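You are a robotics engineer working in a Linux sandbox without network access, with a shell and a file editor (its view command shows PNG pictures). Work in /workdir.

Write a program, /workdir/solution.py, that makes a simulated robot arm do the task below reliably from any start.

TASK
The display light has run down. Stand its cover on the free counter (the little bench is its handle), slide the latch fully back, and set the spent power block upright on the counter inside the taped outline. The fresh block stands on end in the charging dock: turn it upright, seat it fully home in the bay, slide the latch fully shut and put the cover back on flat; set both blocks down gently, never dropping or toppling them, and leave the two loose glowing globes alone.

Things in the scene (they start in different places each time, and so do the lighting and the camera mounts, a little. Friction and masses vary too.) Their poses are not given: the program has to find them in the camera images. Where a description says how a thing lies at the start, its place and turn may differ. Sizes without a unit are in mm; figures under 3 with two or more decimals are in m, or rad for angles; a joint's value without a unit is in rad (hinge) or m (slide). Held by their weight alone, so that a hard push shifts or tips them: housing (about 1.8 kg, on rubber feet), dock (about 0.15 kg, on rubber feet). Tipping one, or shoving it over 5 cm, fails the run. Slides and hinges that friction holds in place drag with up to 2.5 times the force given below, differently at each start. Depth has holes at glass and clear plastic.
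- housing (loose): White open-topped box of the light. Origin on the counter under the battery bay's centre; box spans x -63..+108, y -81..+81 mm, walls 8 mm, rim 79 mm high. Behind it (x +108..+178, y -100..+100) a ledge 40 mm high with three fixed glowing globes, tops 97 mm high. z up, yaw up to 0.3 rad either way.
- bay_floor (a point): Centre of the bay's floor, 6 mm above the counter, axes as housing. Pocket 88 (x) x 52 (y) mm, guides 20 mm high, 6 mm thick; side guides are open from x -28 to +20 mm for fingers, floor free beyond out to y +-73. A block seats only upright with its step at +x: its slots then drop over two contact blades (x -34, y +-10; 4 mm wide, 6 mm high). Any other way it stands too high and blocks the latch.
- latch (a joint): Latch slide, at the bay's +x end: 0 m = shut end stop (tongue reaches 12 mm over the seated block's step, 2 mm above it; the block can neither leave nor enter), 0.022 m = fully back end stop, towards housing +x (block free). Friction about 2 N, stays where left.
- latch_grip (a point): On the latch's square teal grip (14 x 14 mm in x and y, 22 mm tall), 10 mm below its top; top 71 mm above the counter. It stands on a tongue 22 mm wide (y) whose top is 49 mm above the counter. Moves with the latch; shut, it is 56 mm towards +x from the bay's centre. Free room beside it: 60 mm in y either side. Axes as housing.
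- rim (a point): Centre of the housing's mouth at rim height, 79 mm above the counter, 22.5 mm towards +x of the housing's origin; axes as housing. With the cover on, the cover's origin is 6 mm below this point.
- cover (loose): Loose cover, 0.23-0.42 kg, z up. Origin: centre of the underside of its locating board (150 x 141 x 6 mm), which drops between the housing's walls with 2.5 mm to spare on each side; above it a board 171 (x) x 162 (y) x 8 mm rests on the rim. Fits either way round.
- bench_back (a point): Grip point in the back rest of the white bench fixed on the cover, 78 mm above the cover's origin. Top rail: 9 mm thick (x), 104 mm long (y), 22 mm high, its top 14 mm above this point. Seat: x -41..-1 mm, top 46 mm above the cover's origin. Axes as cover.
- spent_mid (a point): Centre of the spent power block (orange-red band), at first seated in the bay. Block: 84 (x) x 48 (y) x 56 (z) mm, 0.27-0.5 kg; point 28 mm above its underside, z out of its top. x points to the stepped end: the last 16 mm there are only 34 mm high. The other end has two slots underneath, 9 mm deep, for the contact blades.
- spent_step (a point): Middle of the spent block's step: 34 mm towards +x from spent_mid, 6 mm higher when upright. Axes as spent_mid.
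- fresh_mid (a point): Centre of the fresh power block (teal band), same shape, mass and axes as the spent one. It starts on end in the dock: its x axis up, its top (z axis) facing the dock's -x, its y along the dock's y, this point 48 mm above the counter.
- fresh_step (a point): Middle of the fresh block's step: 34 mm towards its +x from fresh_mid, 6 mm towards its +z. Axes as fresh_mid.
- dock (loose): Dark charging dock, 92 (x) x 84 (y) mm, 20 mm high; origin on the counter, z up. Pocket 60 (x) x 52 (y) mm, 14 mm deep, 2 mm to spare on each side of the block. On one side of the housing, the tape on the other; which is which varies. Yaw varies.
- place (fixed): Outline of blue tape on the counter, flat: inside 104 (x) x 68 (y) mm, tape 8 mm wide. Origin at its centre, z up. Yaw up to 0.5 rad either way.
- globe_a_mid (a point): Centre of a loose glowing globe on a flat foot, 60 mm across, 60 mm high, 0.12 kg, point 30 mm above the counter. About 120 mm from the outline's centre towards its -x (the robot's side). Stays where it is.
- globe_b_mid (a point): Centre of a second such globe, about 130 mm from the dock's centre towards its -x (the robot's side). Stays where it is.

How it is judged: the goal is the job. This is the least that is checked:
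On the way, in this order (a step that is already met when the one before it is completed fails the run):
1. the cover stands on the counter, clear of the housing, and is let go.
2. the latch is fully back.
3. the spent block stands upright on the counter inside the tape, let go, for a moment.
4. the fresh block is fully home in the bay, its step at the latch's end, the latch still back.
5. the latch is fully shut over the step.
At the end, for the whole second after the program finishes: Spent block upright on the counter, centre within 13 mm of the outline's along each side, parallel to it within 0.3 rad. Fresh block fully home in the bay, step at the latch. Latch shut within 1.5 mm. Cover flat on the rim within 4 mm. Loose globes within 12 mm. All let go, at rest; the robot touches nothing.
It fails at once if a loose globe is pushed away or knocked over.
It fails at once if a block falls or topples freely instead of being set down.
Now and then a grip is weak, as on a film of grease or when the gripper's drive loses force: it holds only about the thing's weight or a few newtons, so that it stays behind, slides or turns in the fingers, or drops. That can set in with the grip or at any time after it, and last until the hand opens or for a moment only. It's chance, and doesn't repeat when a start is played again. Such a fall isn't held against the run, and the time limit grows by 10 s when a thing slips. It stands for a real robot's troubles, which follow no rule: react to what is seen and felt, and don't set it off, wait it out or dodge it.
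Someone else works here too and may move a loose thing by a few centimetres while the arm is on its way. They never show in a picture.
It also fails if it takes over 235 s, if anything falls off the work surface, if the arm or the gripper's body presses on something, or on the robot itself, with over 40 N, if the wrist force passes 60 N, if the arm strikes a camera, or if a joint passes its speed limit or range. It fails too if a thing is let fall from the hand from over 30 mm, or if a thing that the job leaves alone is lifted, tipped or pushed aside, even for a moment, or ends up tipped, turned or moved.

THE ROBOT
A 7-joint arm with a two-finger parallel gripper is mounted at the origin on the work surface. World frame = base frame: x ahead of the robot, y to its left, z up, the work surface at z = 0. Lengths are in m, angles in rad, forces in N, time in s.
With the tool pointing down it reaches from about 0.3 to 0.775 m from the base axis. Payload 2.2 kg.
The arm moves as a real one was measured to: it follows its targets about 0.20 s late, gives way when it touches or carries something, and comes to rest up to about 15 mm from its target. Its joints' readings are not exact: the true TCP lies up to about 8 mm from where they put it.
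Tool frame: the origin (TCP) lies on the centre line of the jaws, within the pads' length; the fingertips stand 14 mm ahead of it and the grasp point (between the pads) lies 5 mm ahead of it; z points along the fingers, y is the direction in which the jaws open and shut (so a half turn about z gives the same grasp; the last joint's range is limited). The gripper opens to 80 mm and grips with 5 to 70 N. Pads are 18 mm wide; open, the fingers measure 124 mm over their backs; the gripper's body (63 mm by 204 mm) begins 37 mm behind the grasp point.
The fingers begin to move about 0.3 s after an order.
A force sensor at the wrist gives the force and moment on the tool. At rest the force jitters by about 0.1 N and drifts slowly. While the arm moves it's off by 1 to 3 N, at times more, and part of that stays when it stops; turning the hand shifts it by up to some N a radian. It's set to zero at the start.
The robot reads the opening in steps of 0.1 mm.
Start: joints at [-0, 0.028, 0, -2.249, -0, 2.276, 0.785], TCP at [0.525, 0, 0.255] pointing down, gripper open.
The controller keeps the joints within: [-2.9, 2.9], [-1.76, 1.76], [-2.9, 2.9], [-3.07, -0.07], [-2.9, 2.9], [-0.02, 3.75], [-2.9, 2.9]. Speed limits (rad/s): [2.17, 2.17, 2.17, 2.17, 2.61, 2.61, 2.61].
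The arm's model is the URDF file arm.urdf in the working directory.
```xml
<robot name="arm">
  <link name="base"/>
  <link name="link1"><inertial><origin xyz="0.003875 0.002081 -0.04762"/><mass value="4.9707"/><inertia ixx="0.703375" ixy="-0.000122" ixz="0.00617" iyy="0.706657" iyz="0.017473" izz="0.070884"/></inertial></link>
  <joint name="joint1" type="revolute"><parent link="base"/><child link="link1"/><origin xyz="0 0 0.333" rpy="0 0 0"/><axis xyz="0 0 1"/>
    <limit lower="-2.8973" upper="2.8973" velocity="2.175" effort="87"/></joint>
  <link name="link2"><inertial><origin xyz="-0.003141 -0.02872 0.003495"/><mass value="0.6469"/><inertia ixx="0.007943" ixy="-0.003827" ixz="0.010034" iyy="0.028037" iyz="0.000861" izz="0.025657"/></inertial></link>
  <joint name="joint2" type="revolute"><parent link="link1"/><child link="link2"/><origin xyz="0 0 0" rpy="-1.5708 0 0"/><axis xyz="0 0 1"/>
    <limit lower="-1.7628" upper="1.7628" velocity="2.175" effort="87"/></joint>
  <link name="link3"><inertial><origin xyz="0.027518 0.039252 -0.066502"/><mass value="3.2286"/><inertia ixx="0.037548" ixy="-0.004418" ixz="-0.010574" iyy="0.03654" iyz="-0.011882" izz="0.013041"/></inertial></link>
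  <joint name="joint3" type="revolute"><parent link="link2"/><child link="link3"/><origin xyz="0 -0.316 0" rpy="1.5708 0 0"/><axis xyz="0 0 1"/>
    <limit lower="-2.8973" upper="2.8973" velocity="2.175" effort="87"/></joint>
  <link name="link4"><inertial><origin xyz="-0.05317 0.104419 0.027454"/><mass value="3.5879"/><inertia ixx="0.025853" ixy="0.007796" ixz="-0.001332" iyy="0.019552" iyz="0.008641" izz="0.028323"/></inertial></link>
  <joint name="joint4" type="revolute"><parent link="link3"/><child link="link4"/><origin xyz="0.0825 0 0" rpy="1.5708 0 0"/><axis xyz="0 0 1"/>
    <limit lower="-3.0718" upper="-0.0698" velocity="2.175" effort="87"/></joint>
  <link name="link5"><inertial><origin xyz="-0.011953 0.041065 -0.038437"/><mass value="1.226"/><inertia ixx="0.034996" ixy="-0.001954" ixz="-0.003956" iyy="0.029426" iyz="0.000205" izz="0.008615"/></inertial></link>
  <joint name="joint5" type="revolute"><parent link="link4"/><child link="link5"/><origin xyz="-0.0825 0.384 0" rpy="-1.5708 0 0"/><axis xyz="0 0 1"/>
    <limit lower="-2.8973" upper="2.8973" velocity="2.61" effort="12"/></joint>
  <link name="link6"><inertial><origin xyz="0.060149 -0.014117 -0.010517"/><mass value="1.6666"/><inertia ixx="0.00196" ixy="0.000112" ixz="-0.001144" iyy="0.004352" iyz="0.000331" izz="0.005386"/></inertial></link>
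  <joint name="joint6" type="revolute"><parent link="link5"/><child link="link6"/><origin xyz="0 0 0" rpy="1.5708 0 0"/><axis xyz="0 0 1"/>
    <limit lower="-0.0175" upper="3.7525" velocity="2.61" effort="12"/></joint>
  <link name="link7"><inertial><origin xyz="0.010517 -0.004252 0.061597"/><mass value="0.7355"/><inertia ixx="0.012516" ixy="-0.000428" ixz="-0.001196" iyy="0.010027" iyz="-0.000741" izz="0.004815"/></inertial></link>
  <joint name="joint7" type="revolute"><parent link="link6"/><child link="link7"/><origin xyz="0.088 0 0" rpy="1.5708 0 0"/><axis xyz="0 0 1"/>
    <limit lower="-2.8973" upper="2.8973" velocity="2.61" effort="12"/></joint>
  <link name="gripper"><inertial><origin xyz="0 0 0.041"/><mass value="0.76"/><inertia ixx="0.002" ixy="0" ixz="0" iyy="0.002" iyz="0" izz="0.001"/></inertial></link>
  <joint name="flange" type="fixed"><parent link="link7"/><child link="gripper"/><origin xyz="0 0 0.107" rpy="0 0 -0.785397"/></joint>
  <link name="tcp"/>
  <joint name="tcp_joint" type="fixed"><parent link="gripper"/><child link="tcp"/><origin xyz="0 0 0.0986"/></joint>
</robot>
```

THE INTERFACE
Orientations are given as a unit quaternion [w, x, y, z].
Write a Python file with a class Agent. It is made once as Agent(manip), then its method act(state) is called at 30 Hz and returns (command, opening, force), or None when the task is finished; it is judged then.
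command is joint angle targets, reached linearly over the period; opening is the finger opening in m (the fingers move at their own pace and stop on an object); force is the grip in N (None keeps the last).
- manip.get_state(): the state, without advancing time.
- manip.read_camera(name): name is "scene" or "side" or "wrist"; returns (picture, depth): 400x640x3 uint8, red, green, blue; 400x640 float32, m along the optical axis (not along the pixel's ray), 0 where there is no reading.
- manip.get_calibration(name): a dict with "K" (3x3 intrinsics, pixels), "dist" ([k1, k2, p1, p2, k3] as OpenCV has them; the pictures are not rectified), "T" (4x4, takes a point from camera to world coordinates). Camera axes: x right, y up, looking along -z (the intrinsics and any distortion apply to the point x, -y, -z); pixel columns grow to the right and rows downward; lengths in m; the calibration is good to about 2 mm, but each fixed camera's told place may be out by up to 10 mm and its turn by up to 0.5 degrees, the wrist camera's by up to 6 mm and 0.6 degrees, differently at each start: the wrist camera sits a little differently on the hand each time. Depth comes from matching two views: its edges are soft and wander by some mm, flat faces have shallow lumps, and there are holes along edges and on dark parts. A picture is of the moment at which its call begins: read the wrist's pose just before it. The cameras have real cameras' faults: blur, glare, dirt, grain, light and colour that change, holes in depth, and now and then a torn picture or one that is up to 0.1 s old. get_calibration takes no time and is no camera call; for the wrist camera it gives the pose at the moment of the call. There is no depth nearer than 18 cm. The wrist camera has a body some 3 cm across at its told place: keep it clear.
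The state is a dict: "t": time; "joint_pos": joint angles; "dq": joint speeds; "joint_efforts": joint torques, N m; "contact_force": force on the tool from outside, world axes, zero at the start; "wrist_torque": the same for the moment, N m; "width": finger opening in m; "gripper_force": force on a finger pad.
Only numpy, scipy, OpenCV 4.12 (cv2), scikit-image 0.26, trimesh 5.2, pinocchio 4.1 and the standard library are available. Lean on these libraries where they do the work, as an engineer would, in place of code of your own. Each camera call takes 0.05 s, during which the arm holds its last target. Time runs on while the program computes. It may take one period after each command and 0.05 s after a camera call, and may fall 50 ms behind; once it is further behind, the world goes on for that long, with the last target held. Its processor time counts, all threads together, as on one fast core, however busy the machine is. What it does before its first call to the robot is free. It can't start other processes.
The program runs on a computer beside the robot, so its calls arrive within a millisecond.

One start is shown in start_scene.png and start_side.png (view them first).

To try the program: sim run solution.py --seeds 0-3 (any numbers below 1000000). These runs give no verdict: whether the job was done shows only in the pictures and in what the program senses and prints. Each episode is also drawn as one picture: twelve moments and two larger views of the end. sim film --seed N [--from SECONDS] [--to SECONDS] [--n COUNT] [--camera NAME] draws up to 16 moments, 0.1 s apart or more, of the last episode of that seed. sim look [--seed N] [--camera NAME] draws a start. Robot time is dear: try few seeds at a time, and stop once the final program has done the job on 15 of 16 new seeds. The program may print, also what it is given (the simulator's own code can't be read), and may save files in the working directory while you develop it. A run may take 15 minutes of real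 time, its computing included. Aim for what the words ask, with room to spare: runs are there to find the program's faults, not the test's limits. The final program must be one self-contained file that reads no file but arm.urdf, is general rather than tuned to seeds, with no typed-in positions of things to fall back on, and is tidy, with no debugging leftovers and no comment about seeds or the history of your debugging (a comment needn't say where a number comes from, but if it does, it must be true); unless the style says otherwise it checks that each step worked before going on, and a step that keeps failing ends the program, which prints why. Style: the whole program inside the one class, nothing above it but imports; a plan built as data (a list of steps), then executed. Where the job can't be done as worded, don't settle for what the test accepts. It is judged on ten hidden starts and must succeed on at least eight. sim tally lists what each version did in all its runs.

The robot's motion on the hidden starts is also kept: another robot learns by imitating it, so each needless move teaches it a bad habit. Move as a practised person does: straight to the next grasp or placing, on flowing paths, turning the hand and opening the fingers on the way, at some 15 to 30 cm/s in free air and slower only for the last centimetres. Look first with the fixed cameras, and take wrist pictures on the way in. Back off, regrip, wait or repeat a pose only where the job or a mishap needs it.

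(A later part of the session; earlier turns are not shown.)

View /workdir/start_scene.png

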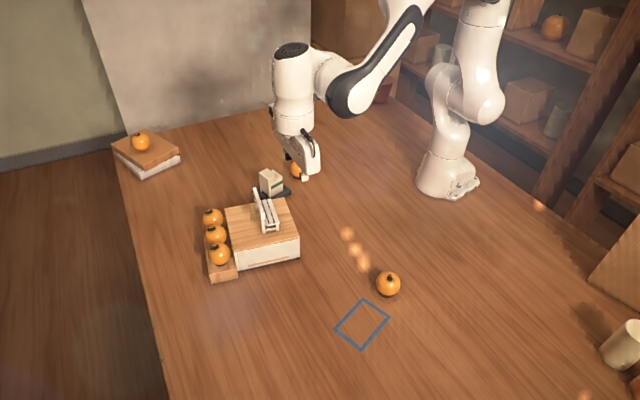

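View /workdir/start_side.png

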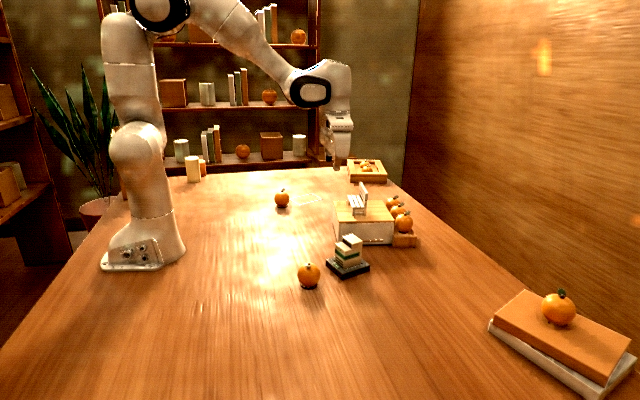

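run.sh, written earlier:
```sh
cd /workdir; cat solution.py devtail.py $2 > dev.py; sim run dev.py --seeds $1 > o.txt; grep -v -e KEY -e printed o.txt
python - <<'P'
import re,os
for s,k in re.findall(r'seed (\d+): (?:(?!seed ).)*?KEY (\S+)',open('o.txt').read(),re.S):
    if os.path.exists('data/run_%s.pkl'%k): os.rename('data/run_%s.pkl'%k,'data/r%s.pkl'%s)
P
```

```bash
cd /workdir; python - <<'E'
from ed import *
edit(('''    class LatchAstray(Mishap):
        """The latch, seen from the block beside it, is not where the previous step put it."""''','''    class Undone(Mishap):
        """The previous step turns out not to have worked."""'''),
("isinstance(mishap, self.LatchAstray)","isinstance(mishap, self.Undone)"),("raise self.LatchAstray(","raise self.Undone("),
("self.variance = dict.fromkeys(self.SHAPES, 0.006 ** 2)","self.variance = dict.fromkeys(self.SHAPES, self.doubt(0.007))  # of x, y and yaw"),
("        self.held, self.grip, self.held_width = None, None, 0.0  # grip: pose in the hand\n","        self.held, self.held_width = None, 0.0\n        self.grip = self.seen_grip = None  # its pose in the hand: believed, and as pictured\n"),
("self.doubt = np.diag(np.r_[0, np.full(5, 0.006), 0, 0.005, 0.005, 0] ** 2)","self.offset_variance = np.diag(np.r_[0, np.full(5, 0.006), 0, 0.005, 0.005, 0] ** 2)"),
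("        gain = self.doubt @ effect.T @ np.linalg.inv(effect @ self.doubt @ effect.T + noise)","        spread = self.offset_variance @ effect.T\n        gain = spread @ np.linalg.inv(effect @ spread + noise)"),
("self.doubt -= gain @ effect @ self.doubt","self.offset_variance -= gain @ spread.T"),
("self.variance[name] = doubt ** 2","self.variance[name] = self.doubt(doubt)"),
("        self.variance[name] = 0.004 ** 2\n        if","        self.variance[name] = self.doubt(0.005)\n        if"),
("self.variance[name] = 0.004 ** 2","self.variance[name] = self.doubt(0.005)"),
("""    @staticmethod
    def is_level(""",'''    @staticmethod
    def doubt(distance):
        """The covariance of the x, y and yaw of a thing known to within a distance."""
        return np.diag([distance, distance, distance / 0.08]) ** 2

    @staticmethod
    def is_level('''),
('''"speed": np.linalg.norm(motion[:2]) + 0.1 * np.linalg.norm(motion[3:])}''','''"motion": motion}'''),
("""        rays = (eye - points + 1e-12)[:, None]
        low = (boxes[:, 0:6:2] - points[:, None]) / rays
        high = (boxes[:, 1:6:2] - points[:, None]) / rays
""","""        rays, inset = (eye - points + 1e-12)[:, None], 0.25 * boxes[:, 6:]
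        low = (boxes[:, 0:6:2] + inset - points[:, None]) / rays
        high = (boxes[:, 1:6:2] - inset - points[:, None]) / rays
"""),
("(47, 101, 13.5, 17.5, 46, 49, 0)],","(47, 101, 13.5, 17.5, 48, 49, 0), (138, 160, -70, 70, 96, 106, 4)],"),("-13.5, 46, 49, 0)","-13.5, 48, 49, 0)"),
("            return np.zeros(6), 0.0\n","            return np.zeros(6), 0.0, None\n"),
("""        change, quality, share = self.refine_edges(view, edges, frame, np.zeros(6), faint,
                                                   searched, spread)
        if best.any():
            far, far_quality, far_share = self.refine_edges(view, edges, frame, best, faint,
                                                            searched, spread)
            if far_quality > max(quality + 0.1, 0.4) and far_share > share:
                return far, far_quality
        return change, quality if quality > 0.2 and share > 0.55 else 0.0
""","""        near, far = (self.refine_edges(view, edges, frame, start, faint, searched, spread)
                     for start in (np.zeros(6), best))
        better = far[1] > max(near[1] + 0.1, 0.4) and far[3] > near[3]
        change, quality, variance, share = far if better else near
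        return change, quality if quality > 0.2 and share > 0.55 else 0.0, variance
"""),
("on the picture's, and its quality.","on the picture's: motion, quality, variance."),
("The motion in a frame that lays the parts' edges on the picture's: motion, quality, variance.","Lay the parts' edges on the picture's: the motion in a frame, its quality and variance."),
("Robust least squares on the nearest edges: the motion, the worst and the mean share.","Robust least squares on the nearest edges: motion, quality, variance, share matched."),
("""                update = np.linalg.solve(slopes.T * trust @ slopes + prior,
                                         slopes.T * trust @ offset - prior @ (change - start))
""","""                variance = np.linalg.inv(slopes.T * trust @ slopes + prior)
                update = variance @ (slopes.T * trust @ offset - prior @ (change - start))
"""),
("return change, worst, np.average","return change, worst, variance, np.average"),
("""        change, quality = self.fit_edges(view, {"latch": self.at["latch"]}, frame, (0,),
                                         [""","""        change, quality, _ = self.fit_edges(view, {"latch": self.at["latch"]}, frame, (0,),
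                                            ["""),
("np.linalg.norm(self.wrench(2)[:3] - calm) > 22","np.linalg.norm(self.wrench(3)[:3] - calm) > 22"),
("return np.mean(list(self.forces)[-count:], axis=0)","return np.median(list(self.forces)[-count:], axis=0)"),
("yield from self.move([(goal(), self.NEAR)], goal, name, shut=True)","yield from self.move([(goal(), self.NEAR)], shut=True)"),
("""        grip = np.linalg.inv(self.hand()) @ self.at[name]
        grip[:3] =""","""        support, self.variance[name] = self.rests_on.pop(name), self.doubt(0.003)
        if name != "cover":
            self.see(name, view)
        grip = np.linalg.inv(self.hand()) @ self.at[name]
        grip[:3] ="""),
("self.rests_on.pop(name), self.hand())","support, self.hand())"),
("""        self.see_grip(view)

    def reach""","""        change, quality, _ = self.fit_grip(view, grip)
        self.seen_grip = self.screw(change * (quality > 0 and self.size(change) < 0.0035)) @ grip

    def reach"""),
("""        below = self.pose(z=-0.016) @ goal()
        yield from self.move(stops + [(below, self.SLOW)], goal, base, len(stops), landed)
""","""        sink = [(self.pose(z=0.004) @ goal(), self.SLOW), (self.pose(z=-0.014) @ goal(), 0.018)]
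        yield from self.move(stops + sink, goal, base, len(stops), landed)
"""),
("0.26, 0.12, 0.028, 1.3","0.26, 0.12, 0.035, 1.3"),("0.0028 if base","0.0024 if base"),
("""                self.picture_next = np.linalg.norm((goal() - self.hand())[:2, 3]) < 0.06
""","""                way = (goal() - self.hand())[:3, 3]
                self.picture_next = np.linalg.norm(way[:2]) < 0.06 and (way[2] < -0.012 or not seen)
"""),
("""            ("withdraw", self.withdraw, (0.06,)),""","""            ("withdraw and check the cover", self.inspect_cover, ()),"""),
("""        if not self.is_seated(name, base):
            del self.rests_on[name]
            raise self.Mishap(f"it does not sit right on the {base}")
""","""        if not self.is_seated(name, base):
            del self.rests_on[name]
            raise self.Mishap(f"it does not sit right on the {base}")

    def inspect_cover(self):
        yield from self.withdraw(max(0.22 - self.target[2, 3], 0.001))
        for _ in range(3):
            view = self.wrist_view()
            points = self.cloud("wrist", view["eye"], view["depth"])[1][::20]
            points = self.apply(np.linalg.inv(self.seat("cover", "housing")), points) - [0, 0, 0.014]
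            points = points[(np.abs(points) < [0.078, 0.074, 0.012]).all(1)]
            if len(points) > 200 and (np.abs(self.fit_plane(points, (0.005, 0.002)))
                                      < [0.02, 0.02, 0.0035]).all():
                return
            yield from self.wait(0.1)
        del self.rests_on["cover"]
        raise self.Undone("the cover does not lie flat")
"""),
("""        play = 0.008 if base == "tape" else 0.0045
        return (np.abs(error[:2, 3]).max() < play and""","""        return (np.abs(error[:2, 3]).max() < 0.008 and"""),
("""        self.at["latch"] = self.at["housing"] @ self.pose(
            position - sign * np.clip(travel - went, 0, travel))
""","""        if felt and sign < 0 and travel > 0.02 and 0.008 < travel - went < 0.016:
            yield from self.move([(self.pose(*(0.005 * axis)) @ start, 0.03)])
            del self.rests_on["fresh"]
            raise self.Undone("the fresh block stands in the latch's way")
        self.at["latch"] = self.at["housing"] @ self.pose(
            position - sign * np.clip(travel - went, 0, travel))
"""),
("""        view = self.wrist_view()
        if sign < 0:
            self.see("housing", view)
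            self.see_latch(view)
""","""        if sign < 0:
            self.see_latch(self.wrist_view())
"""),
("""        gate_time = times[gate] if gate else 0.0
""","""        gate_time = times[gate] if gate else 0.0
        if watched:
            base = self.base_of(watched)
            self.variance[base] = self.variance[base] + self.doubt(0.0015)
"""),
)
method('see','''
    def see(self, name, view, needed=0.0):
        """Kalman update of a resting thing's pose; return whether it was recognised."""
        base, level = self.base_of(name), [0, 1, 5]
        if base != "housing" or name == "cover":
            parts = [name]
        else:
            parts = [part for part in self.group(base) if part != "latch" or self.held]
        frame = self.pose(*self.at[parts[0]][:3, 3])
        change, quality, noise = self.fit_edges(view, {part: self.at[part] for part in parts},
                                                frame, level, [0.02, 0.02, 0.001, 1e-4, 1e-4, 0.2])
        if quality <= needed or abs(change[2]) > 0.005:
            return False
        speed, spin = np.split(view["motion"], 2)
        smear = np.r_[speed + np.cross(spin, (frame - view["hand"])[:3, 3]), spin]
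        noise = (noise[np.ix_(level, level)] * 30 / quality ** 4
                 + np.outer(smear[level], smear[level]) * self.BLUR_LAG ** 2
                 + self.doubt(0.0003 + 0.01 * self.size(smear)))
        variance, surprise = self.variance[base] + self.doubt(0.0003), change[level]
        if surprise @ np.linalg.solve(variance + noise, surprise) > 14:
            self.variance[base] = variance + np.outer(surprise, surprise) / 4  # if seen again, accept
            return False
        gain = variance @ np.linalg.inv(variance + noise)
        self.variance[base] = variance - gain @ variance
        x, y, yaw = gain @ surprise
        self.relocate(base, frame @ self.pose(x, y, 0, yaw) @ np.linalg.inv(frame) @ self.at[base])
        return True
''')
method('see_grip','''
    def fit_grip(self, view, grip):
        return self.fit_edges(view, {self.held: view["hand"] @ grip}, view["hand"], (0, 2, 4),
                              [0.004, 0.001, 0.002, 0.002, 0.005, 0.01])

    def see_grip(self, view):
        """Follow the held thing if it slides or turns in the hand; return whether it was seen."""
        for turns, needed in (([0], 0.0), (np.linspace(-0.9, 0.9, 10), 0.5)):
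            fits = [self.fit_grip(view, self.pose(pitch=turn) @ self.seen_grip) for turn in turns]
            turn, (change, quality, _) = max(zip(turns, fits), key=lambda pair: pair[1][1])
            if quality > needed:
                x, z, pitch = change[0], change[2], change[4] + turn
                if quality > 0.45 and (np.abs([x, z, pitch]) > [0.0015, 0.0025, 0.05]).any():
                    slip = self.pose(x, 0, z, pitch=pitch)
                    self.grip, self.seen_grip = slip @ self.grip, slip @ self.seen_grip
                return True
        return False
''')
E
sed -i "s/f\['view'\]\['speed'\]/np.linalg.norm(f['view']['motion'][:3])/" show.py
bash run.sh 4-7; python show.py 4,5,6,7 e; python show.py 4 fv 18 28
```

View /workdir/b.png

```text
seed 4: ran (48.43 s, 0.68 s of it while the program computed)
  peaks (forces smoothed over 0.04 s; joint_speed as a share of its limit): {'wrist_N': 9.9, 'joint_speed': 0.69}
    END 46.8
seed 5: ran (47.93 s, 0.92 s of it while the program computed)
  peaks (forces smoothed over 0.04 s; joint_speed as a share of its limit): {'wrist_N': 10.49, 'joint_speed': 0.74}
    25.6 s, seat the fresh block in the bay: the fresh is not where it was let go; trying again.
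    END 46.2
seed 6: ran (58.98 s, 0.74 s of it while the program computed)
  peaks (forces smoothed over 0.04 s; joint_speed as a share of its limit): {'wrist_N': 10.66, 'joint_speed': 0.77}
    28.8 s, seat the fresh block in the bay: the fresh slides in the fingers; trying again.
    33.0 s, seat the fresh block in the bay: the fresh slides in the fingers; trying again.
    END 57.3
seed 7: ran (48.18 s, 1.11 s of it while the program computed)
  peaks (forces smoothed over 0.04 s; joint_speed as a share of its limit): {'wrist_N': 10.46, 'joint_speed': 0.69}
    13.4 s, set the spent block in the outline: the spent slides in the fingers; trying again.
    END 46.3
seed 4 drawn, picture: /workdir/pics/film_29_4.png
seed 5 drawn, picture: /workdir/pics/film_29_5.png
seed 6 drawn, picture: /workdir/pics/film_29_6.png
seed 7 drawn, picture: /workdir/pics/film_29_7.png
4 run
== seed 4
3.2 picked cover [ 0.1  0.  -0.  -0.  -1.4  0. ] 0.008664 59.991708397865295 [ 595.5  -41.5   73.     0.    -0.  -241.6]
5.8 landed cover [-0.1 -0.2  0.8 -2.2 -1.1  0.2] [-1.39 -0.12  5.51  0.07  0.43  0.01]
6.3 released cover counter [ 389.8  -10.1    0.     0.    -0.  -238. ]
10.8 latch 0.022 seat [ 594.8  -40.8   73.     0.    -0.  -232.7]
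12.6 picked spent [-2.7 -0.  -1.1  0.  -1.8 -0. ] 0.047652 59.996511340141296 [ 572.3  -34.7   34.     0.    -0.  -231.3]
16.0 landed spent [ 1.1 -0.1 -0.4 -0.  -4.  -1.1] [-0.79  0.99  5.89  0.1   0.38 -0.03]
16.4 released spent tape [ 0.9  0.1  0.  -0.  -0.  -0.9]
20.5 picked fresh [-0.1  0.  -0.3 -0.  -1.4  0. ] 0.047652 59.977410435676575 [  512.7   244.4    48.   -114.3 -1567.8  -114.3]
23.7 landed fresh [ 2.  -0.6 -1.  -2.7  0.1  2.5] [-0.72 -0.77  6.5  -0.67  1.03  0.  ]
25.5 released fresh counter [580.7 136.6  28.    0.    0.  659.3]
27.4 picked fresh [-5.3 -0.  -1.4 -0.   2.9 -0. ] 0.047652 59.996493458747864 [577.5 134.1  28.    0.    0.  655.9]
30.2 landed fresh [-0.3  0.1 19.4  0.8  0.  -3.9] [-3.3   0.3   7.23  0.13  1.12  0.03]
32.0 landed fresh [-0.1  0.1  0.5  0.3  0.  -0.2] [-1.58  0.08  3.22  0.02  0.35 -0.  ]
32.4 released fresh housing [ 2.1  0.3  0.   0.   0.  -0.1]
35.9 latch 0.0 seat [ 594.9  -39.3   73.     0.    -0.  -225.9]
39.3 picked cover [ 0.1  0.  -0.2  0.  -1.4  0. ] 0.008664 59.992114305496216 [ 389.9  -10.2    0.     0.    -0.  -235.4]
42.1 landed cover [ 0.1 -1.   3.  -2.8 -2.3 -1.2] [-2.46 -0.15  6.88  0.01  0.59  0.02]
43.5 landed cover [-1.1 -0.3  4.2 -2.9  1.7 -1.3] [ 0.17 -1.18  6.19 -0.18  0.35 -0.04]
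45.3 landed cover [-0.4  0.5 -0.6  0.7  2.8 -0.9] [-3.87  0.23  7.43 -0.01  0.81 -0.03]
45.8 released cover housing [-0.3 -2.2  0.   0.  -0.   0.7]
== seed 5
3.3 picked cover [ 0.3 -0.  -0.2 -0.  -0.8  0. ] 0.008664 59.9856823682785 [ 552.5   35.6   73.     0.    -0.  -126. ]
6.0 landed cover [ 0.1 -0.2 -0.7 -2.6 -0.7  0.4] [-2.1  -0.25  5.4  -0.01  0.44  0.01]
6.5 released cover counter [ 344.9   35.2   -0.    -0.     0.  -125.6]
11.4 latch 0.022 seat [ 552.    37.1   73.     0.    -0.  -119. ]
13.3 picked spent [-1.4 -0.  -1.2  0.  -1.4 -0. ] 0.047652 59.99512195587158 [ 529.8   40.6   34.     0.    -0.  -118.9]
16.4 landed spent [ 0.9  0.2 -0.2  0.7 -2.8 -2.5] [-1.26 -0.87  6.41 -0.2   0.34  0.  ]
16.9 released spent tape [ 0.6  0.4  0.   0.  -0.  -2.4]
21.0 picked fresh [-0.2 -0.  -0.3  0.  -1.6  0. ] 0.047652 59.89963337488007 [  514.3  -273.8    48.    170.3 -1564.1   170.3]
23.7 landed fresh [-0.2 -0.3  0.7 -2.9  0.7 -1.8] [-0.9   0.28  5.16 -0.08  1.05 -0.09]
31.1 picked fresh [-0.4 -0.  -0.1 -0.  23.3 -0. ] 0.047652 59.98453617095947 [ 409.5 -192.    26.7  -13.7  -26.8  232.2]
34.7 landed fresh [-0.2  0.2  0.2  0.   0.1 -1.9] [-4.71 -0.23  6.62 -0.07  0.89 -0.01]
35.1 released fresh housing [-0.1  0.3  0.  -0.   0.  -1.9]
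38.7 latch 0.0 seat [ 551.8   38.1   73.     0.    -0.  -117.1]
41.9 picked cover [ 0.3 -0.  -0.3 -0.  -0.8 -0. ] 0.008664 60.00089764595032 [ 344.7   35.3    0.    -0.     0.  -127.4]
44.8 landed cover [ 0.2 -0.6  0.7 -1.5 -0.9 -0.8] [-3.63  0.09  6.08 -0.02  0.76  0.  ]
45.2 released cover housing [ 0.5  0.3  0.  -0.   0.  -1.5]
== seed 6
3.3 picked cover [ 0.7 -0.  -0.2  0.   2.  -0. ] 0.008664 59.975125193595886 [632.7 -28.3  73.    0.   -0.  -70.9]
6.1 landed cover [-0.5 -0.1 -0.6 -2.6  0.4 -2.2] [-2.42  0.06  6.31  0.01  0.51 -0.01]
6.6 released cover counter [419.8 -25.3  -0.    0.    0.  -70.6]
11.1 latch 0.022 seat [632.4 -29.3  73.    0.   -0.  -68.3]
12.9 picked spent [-2.7 -0.  -1.1  0.  -2.6  0. ] 0.047652 59.97639298439026 [609.5 -26.3  34.    0.   -0.  -61.2]
16.7 landed spent [ 0.7 -0.  -0.4 -0.7 -2.4  2.3] [-1.46 -0.63  6.29 -0.3   0.36 -0.01]
17.2 released spent tape [ 0.8  0.  -0.  -0.   0.   3.3]
22.1 picked fresh [ 0.3 -0.  -0.2 -0.  -1.1  0. ] 0.047652 59.93181109428406 [  515.5  -338.7    48.    162.3 -1564.7   162.3]
24.8 landed fresh [ 0.3 -0.2  0.3 -2.5  0.4 -2.7] [-1.11  0.14  4.77  0.03  0.96 -0.12]
26.6 released fresh counter [ 449.8 -236.4   28.    -0.    -0.   209.9]
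28.2 picked fresh [-0.4  0.  -0.5 -0.   1.7  0. ] 0.047652 59.98698592185974 [ 450.2 -236.9   28.    -0.    -0.   206.4]
32.5 picked fresh [-1.8  0.  -0.4  0.  -1.4  0. ] 0.047652 59.95595097541809 [ 441.5 -238.9   28.    -0.    -0.   202.2]
36.0 picked fresh [ 0.9  0.  -0.4 -0.   1.4 -0. ] 0.047652 59.98948574066162 [ 442.7 -236.2   28.    -0.    -0.   188.7]
39.6 landed fresh [ 0.   0.   0.4 -0.9 -0.4 -0.6] [-2.55 -0.05  4.46  0.01  0.5  -0.02]
40.0 released fresh housing [-0.   0.   0.  -0.  -0.  -0.4]
43.6 latch 0.0 seat [632.6 -26.6  73.    0.   -0.  -58.3]
46.9 picked cover [-0.1 -0.  -0.1  0.  -1.6  0. ] 0.008664 59.99869108200073 [419.7 -25.2  -0.    0.    0.  -68. ]
49.6 landed cover [-0.7 -0.3  5.7 -2.3 -1.9  0. ] [-2.96 -1.07  6.52  0.14  0.67  0.1 ]
51.2 landed cover [ 0.7 -0.3  5.4 -1.3 -1.  -0.9] [ 0.34  0.17  6.39  0.05  0.43 -0.  ]
52.7 landed cover [ 5.5  0.3  5.1 -0.4 -4.2  0.4] [-1.99  1.64  7.15  0.    0.41 -0.04]
54.2 landed cover [ 2.7 -0.5  6.1 -1.3 -4.3 -0.8] [-1.    2.71  6.81  0.39  0.29  0.01]
55.9 landed cover [-4.1  0.3  0.6  0.7  6.3  1. ] [-3.29 -1.85  5.66 -0.15  0.63  0.11]
56.3 released cover housing [ 0.2 -2.3  0.   0.   0.   2.1]
== seed 7
3.3 picked cover [ 0.6  0.  -0.6  0.   1.  -0. ] 0.008664 60.00034689903259 [ 627.5  -22.1   73.     0.    -0.  -151.6]
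6.0 landed cover [-0.2 -0.5  0.  -3.8 -0.6  2. ] [-1.89 -0.08  6.47  0.03  0.51  0.  ]
6.5 released cover counter [ 420.3  -10.3   -0.    -0.     0.  -147.6]
11.0 latch 0.022 seat [ 627.1  -21.9   73.     0.    -0.  -144.4]
12.9 picked spent [-3.  -0.  -1.2  0.  -2.3 -0. ] 0.047652 59.997881054878235 [ 604.1  -18.    34.     0.    -0.  -144. ]
16.7 picked spent [-0.5  0.   0.2  0.   0.7  0. ] 0.047652 59.978304505348206 [ 604.4  -17.1   34.     0.    -0.  -138.2]
20.0 landed spent [ 1.1 -0.1 -0.3 -1.9 -0.6 -0.1] [-1.69  1.09  6.44  0.33  0.43  0.02]
20.5 released spent tape [ 1.  -0.  -0.  -0.   0.   0.1]
24.6 picked fresh [-0.2  0.  -0.1  0.  -1.2 -0. ] 0.047652 59.94851589202881 [  492.1   297.4    48.      0.3 -1570.8     0.3]
27.7 landed fresh [ 1.7 -0.2 -0.7 -1.8 -0.5  2.2] [-0.4  -0.16  6.43 -0.42  1.29  0.03]
29.5 released fresh counter [538.3 185.   28.    0.    0.  404.6]
31.3 picked fresh [-8.  -0.  -2.1  0.   3.2 -0. ] 0.047652 59.97792184352875 [531.6 182.1  28.    0.    0.  403.4]
34.7 landed fresh [ 0.2  0.1  0.4  0.2 -0.7  0.7] [-1.79  0.51  3.41 -0.02  0.33 -0.02]
35.2 released fresh housing [0.1 0.4 0.  0.  0.  2.1]
38.7 latch 0.0 seat [ 627.6  -20.8   73.     0.    -0.  -140.5]
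41.9 picked cover [-0.1 -0.  -0.1  0.  -1.9 -0. ] 0.008664 59.99725699424744 [ 420.   -10.4    0.    -0.     0.  -143.4]
44.9 landed cover [ 0.4 -0.7 -0.2 -1.8 -2.4 -1.8] [-2.05  0.52  4.65  0.08  0.47 -0.03]
45.3 released cover housing [ 0.6  0.6  0.  -0.   0.  -0.5]
== seed 4
19.0    #24 fresh [ 0.2 -1.3 -0.5 -0.  -0.  14.4] q0.48 v0.25 z0.122
19.3    #25 fresh [ 1.   0.7 -0.5 -0.  -0.   2.6] q0.55 v0.07 z0.117
19.6    #26 fresh [-0.2 -0.4  0.2 -0.  -0.  -6.2] q0.79 v0.07 z0.097
19.8    #27 fresh [-0.1  0.3  1.  -0.  -0.   3. ] q0.74 v0.07 z0.077
20.5    #28 fresh [-0.1  0.1 -1.2 -0.  -0.  -1.6] q0.85 v0.00 z0.062
20.5    #28 fresh* [-0.4 -0.3  1.7 -0.1  3.1 -0.9] q0.96 v0.00 z0.062
21.1    #29 fresh* [ 0.   0.   0.2 -0.1  1.9  0.1] q0.83 v0.10 z0.070
22.0    #30 fresh* [-0.1  0.   0.2 -0.3  0.5 -1.2] q0.73 v0.14 z0.113
22.3    #31 fresh* [ 0.1  0.  -0.  -0.3  1.   0.3] q0.61 v0.13 z0.112
22.5    #32 fresh* [ 0.1  0.  -0.3 -0.4  1.1  0.5] q0.54 v0.11 z0.101
22.8    #33 fresh* [-0.   0.1  0.4 -0.3  2.5 -2.8] q0.62 v0.04 z0.076
25.5    #34 fresh [-8.6 -8.6  0.6 -0.  -0.  44. ] q0.70 v0.00 z0.036
27.4    #35 fresh [-4.7 -4.3 -2.2 -0.   0.  -5. ] q0.68 v0.00 z0.043
27.4    #35 fresh* [-2.7 -0.4  2.6 -0.3 -0.5 -0.4] q0.71 v0.00 z0.043
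```

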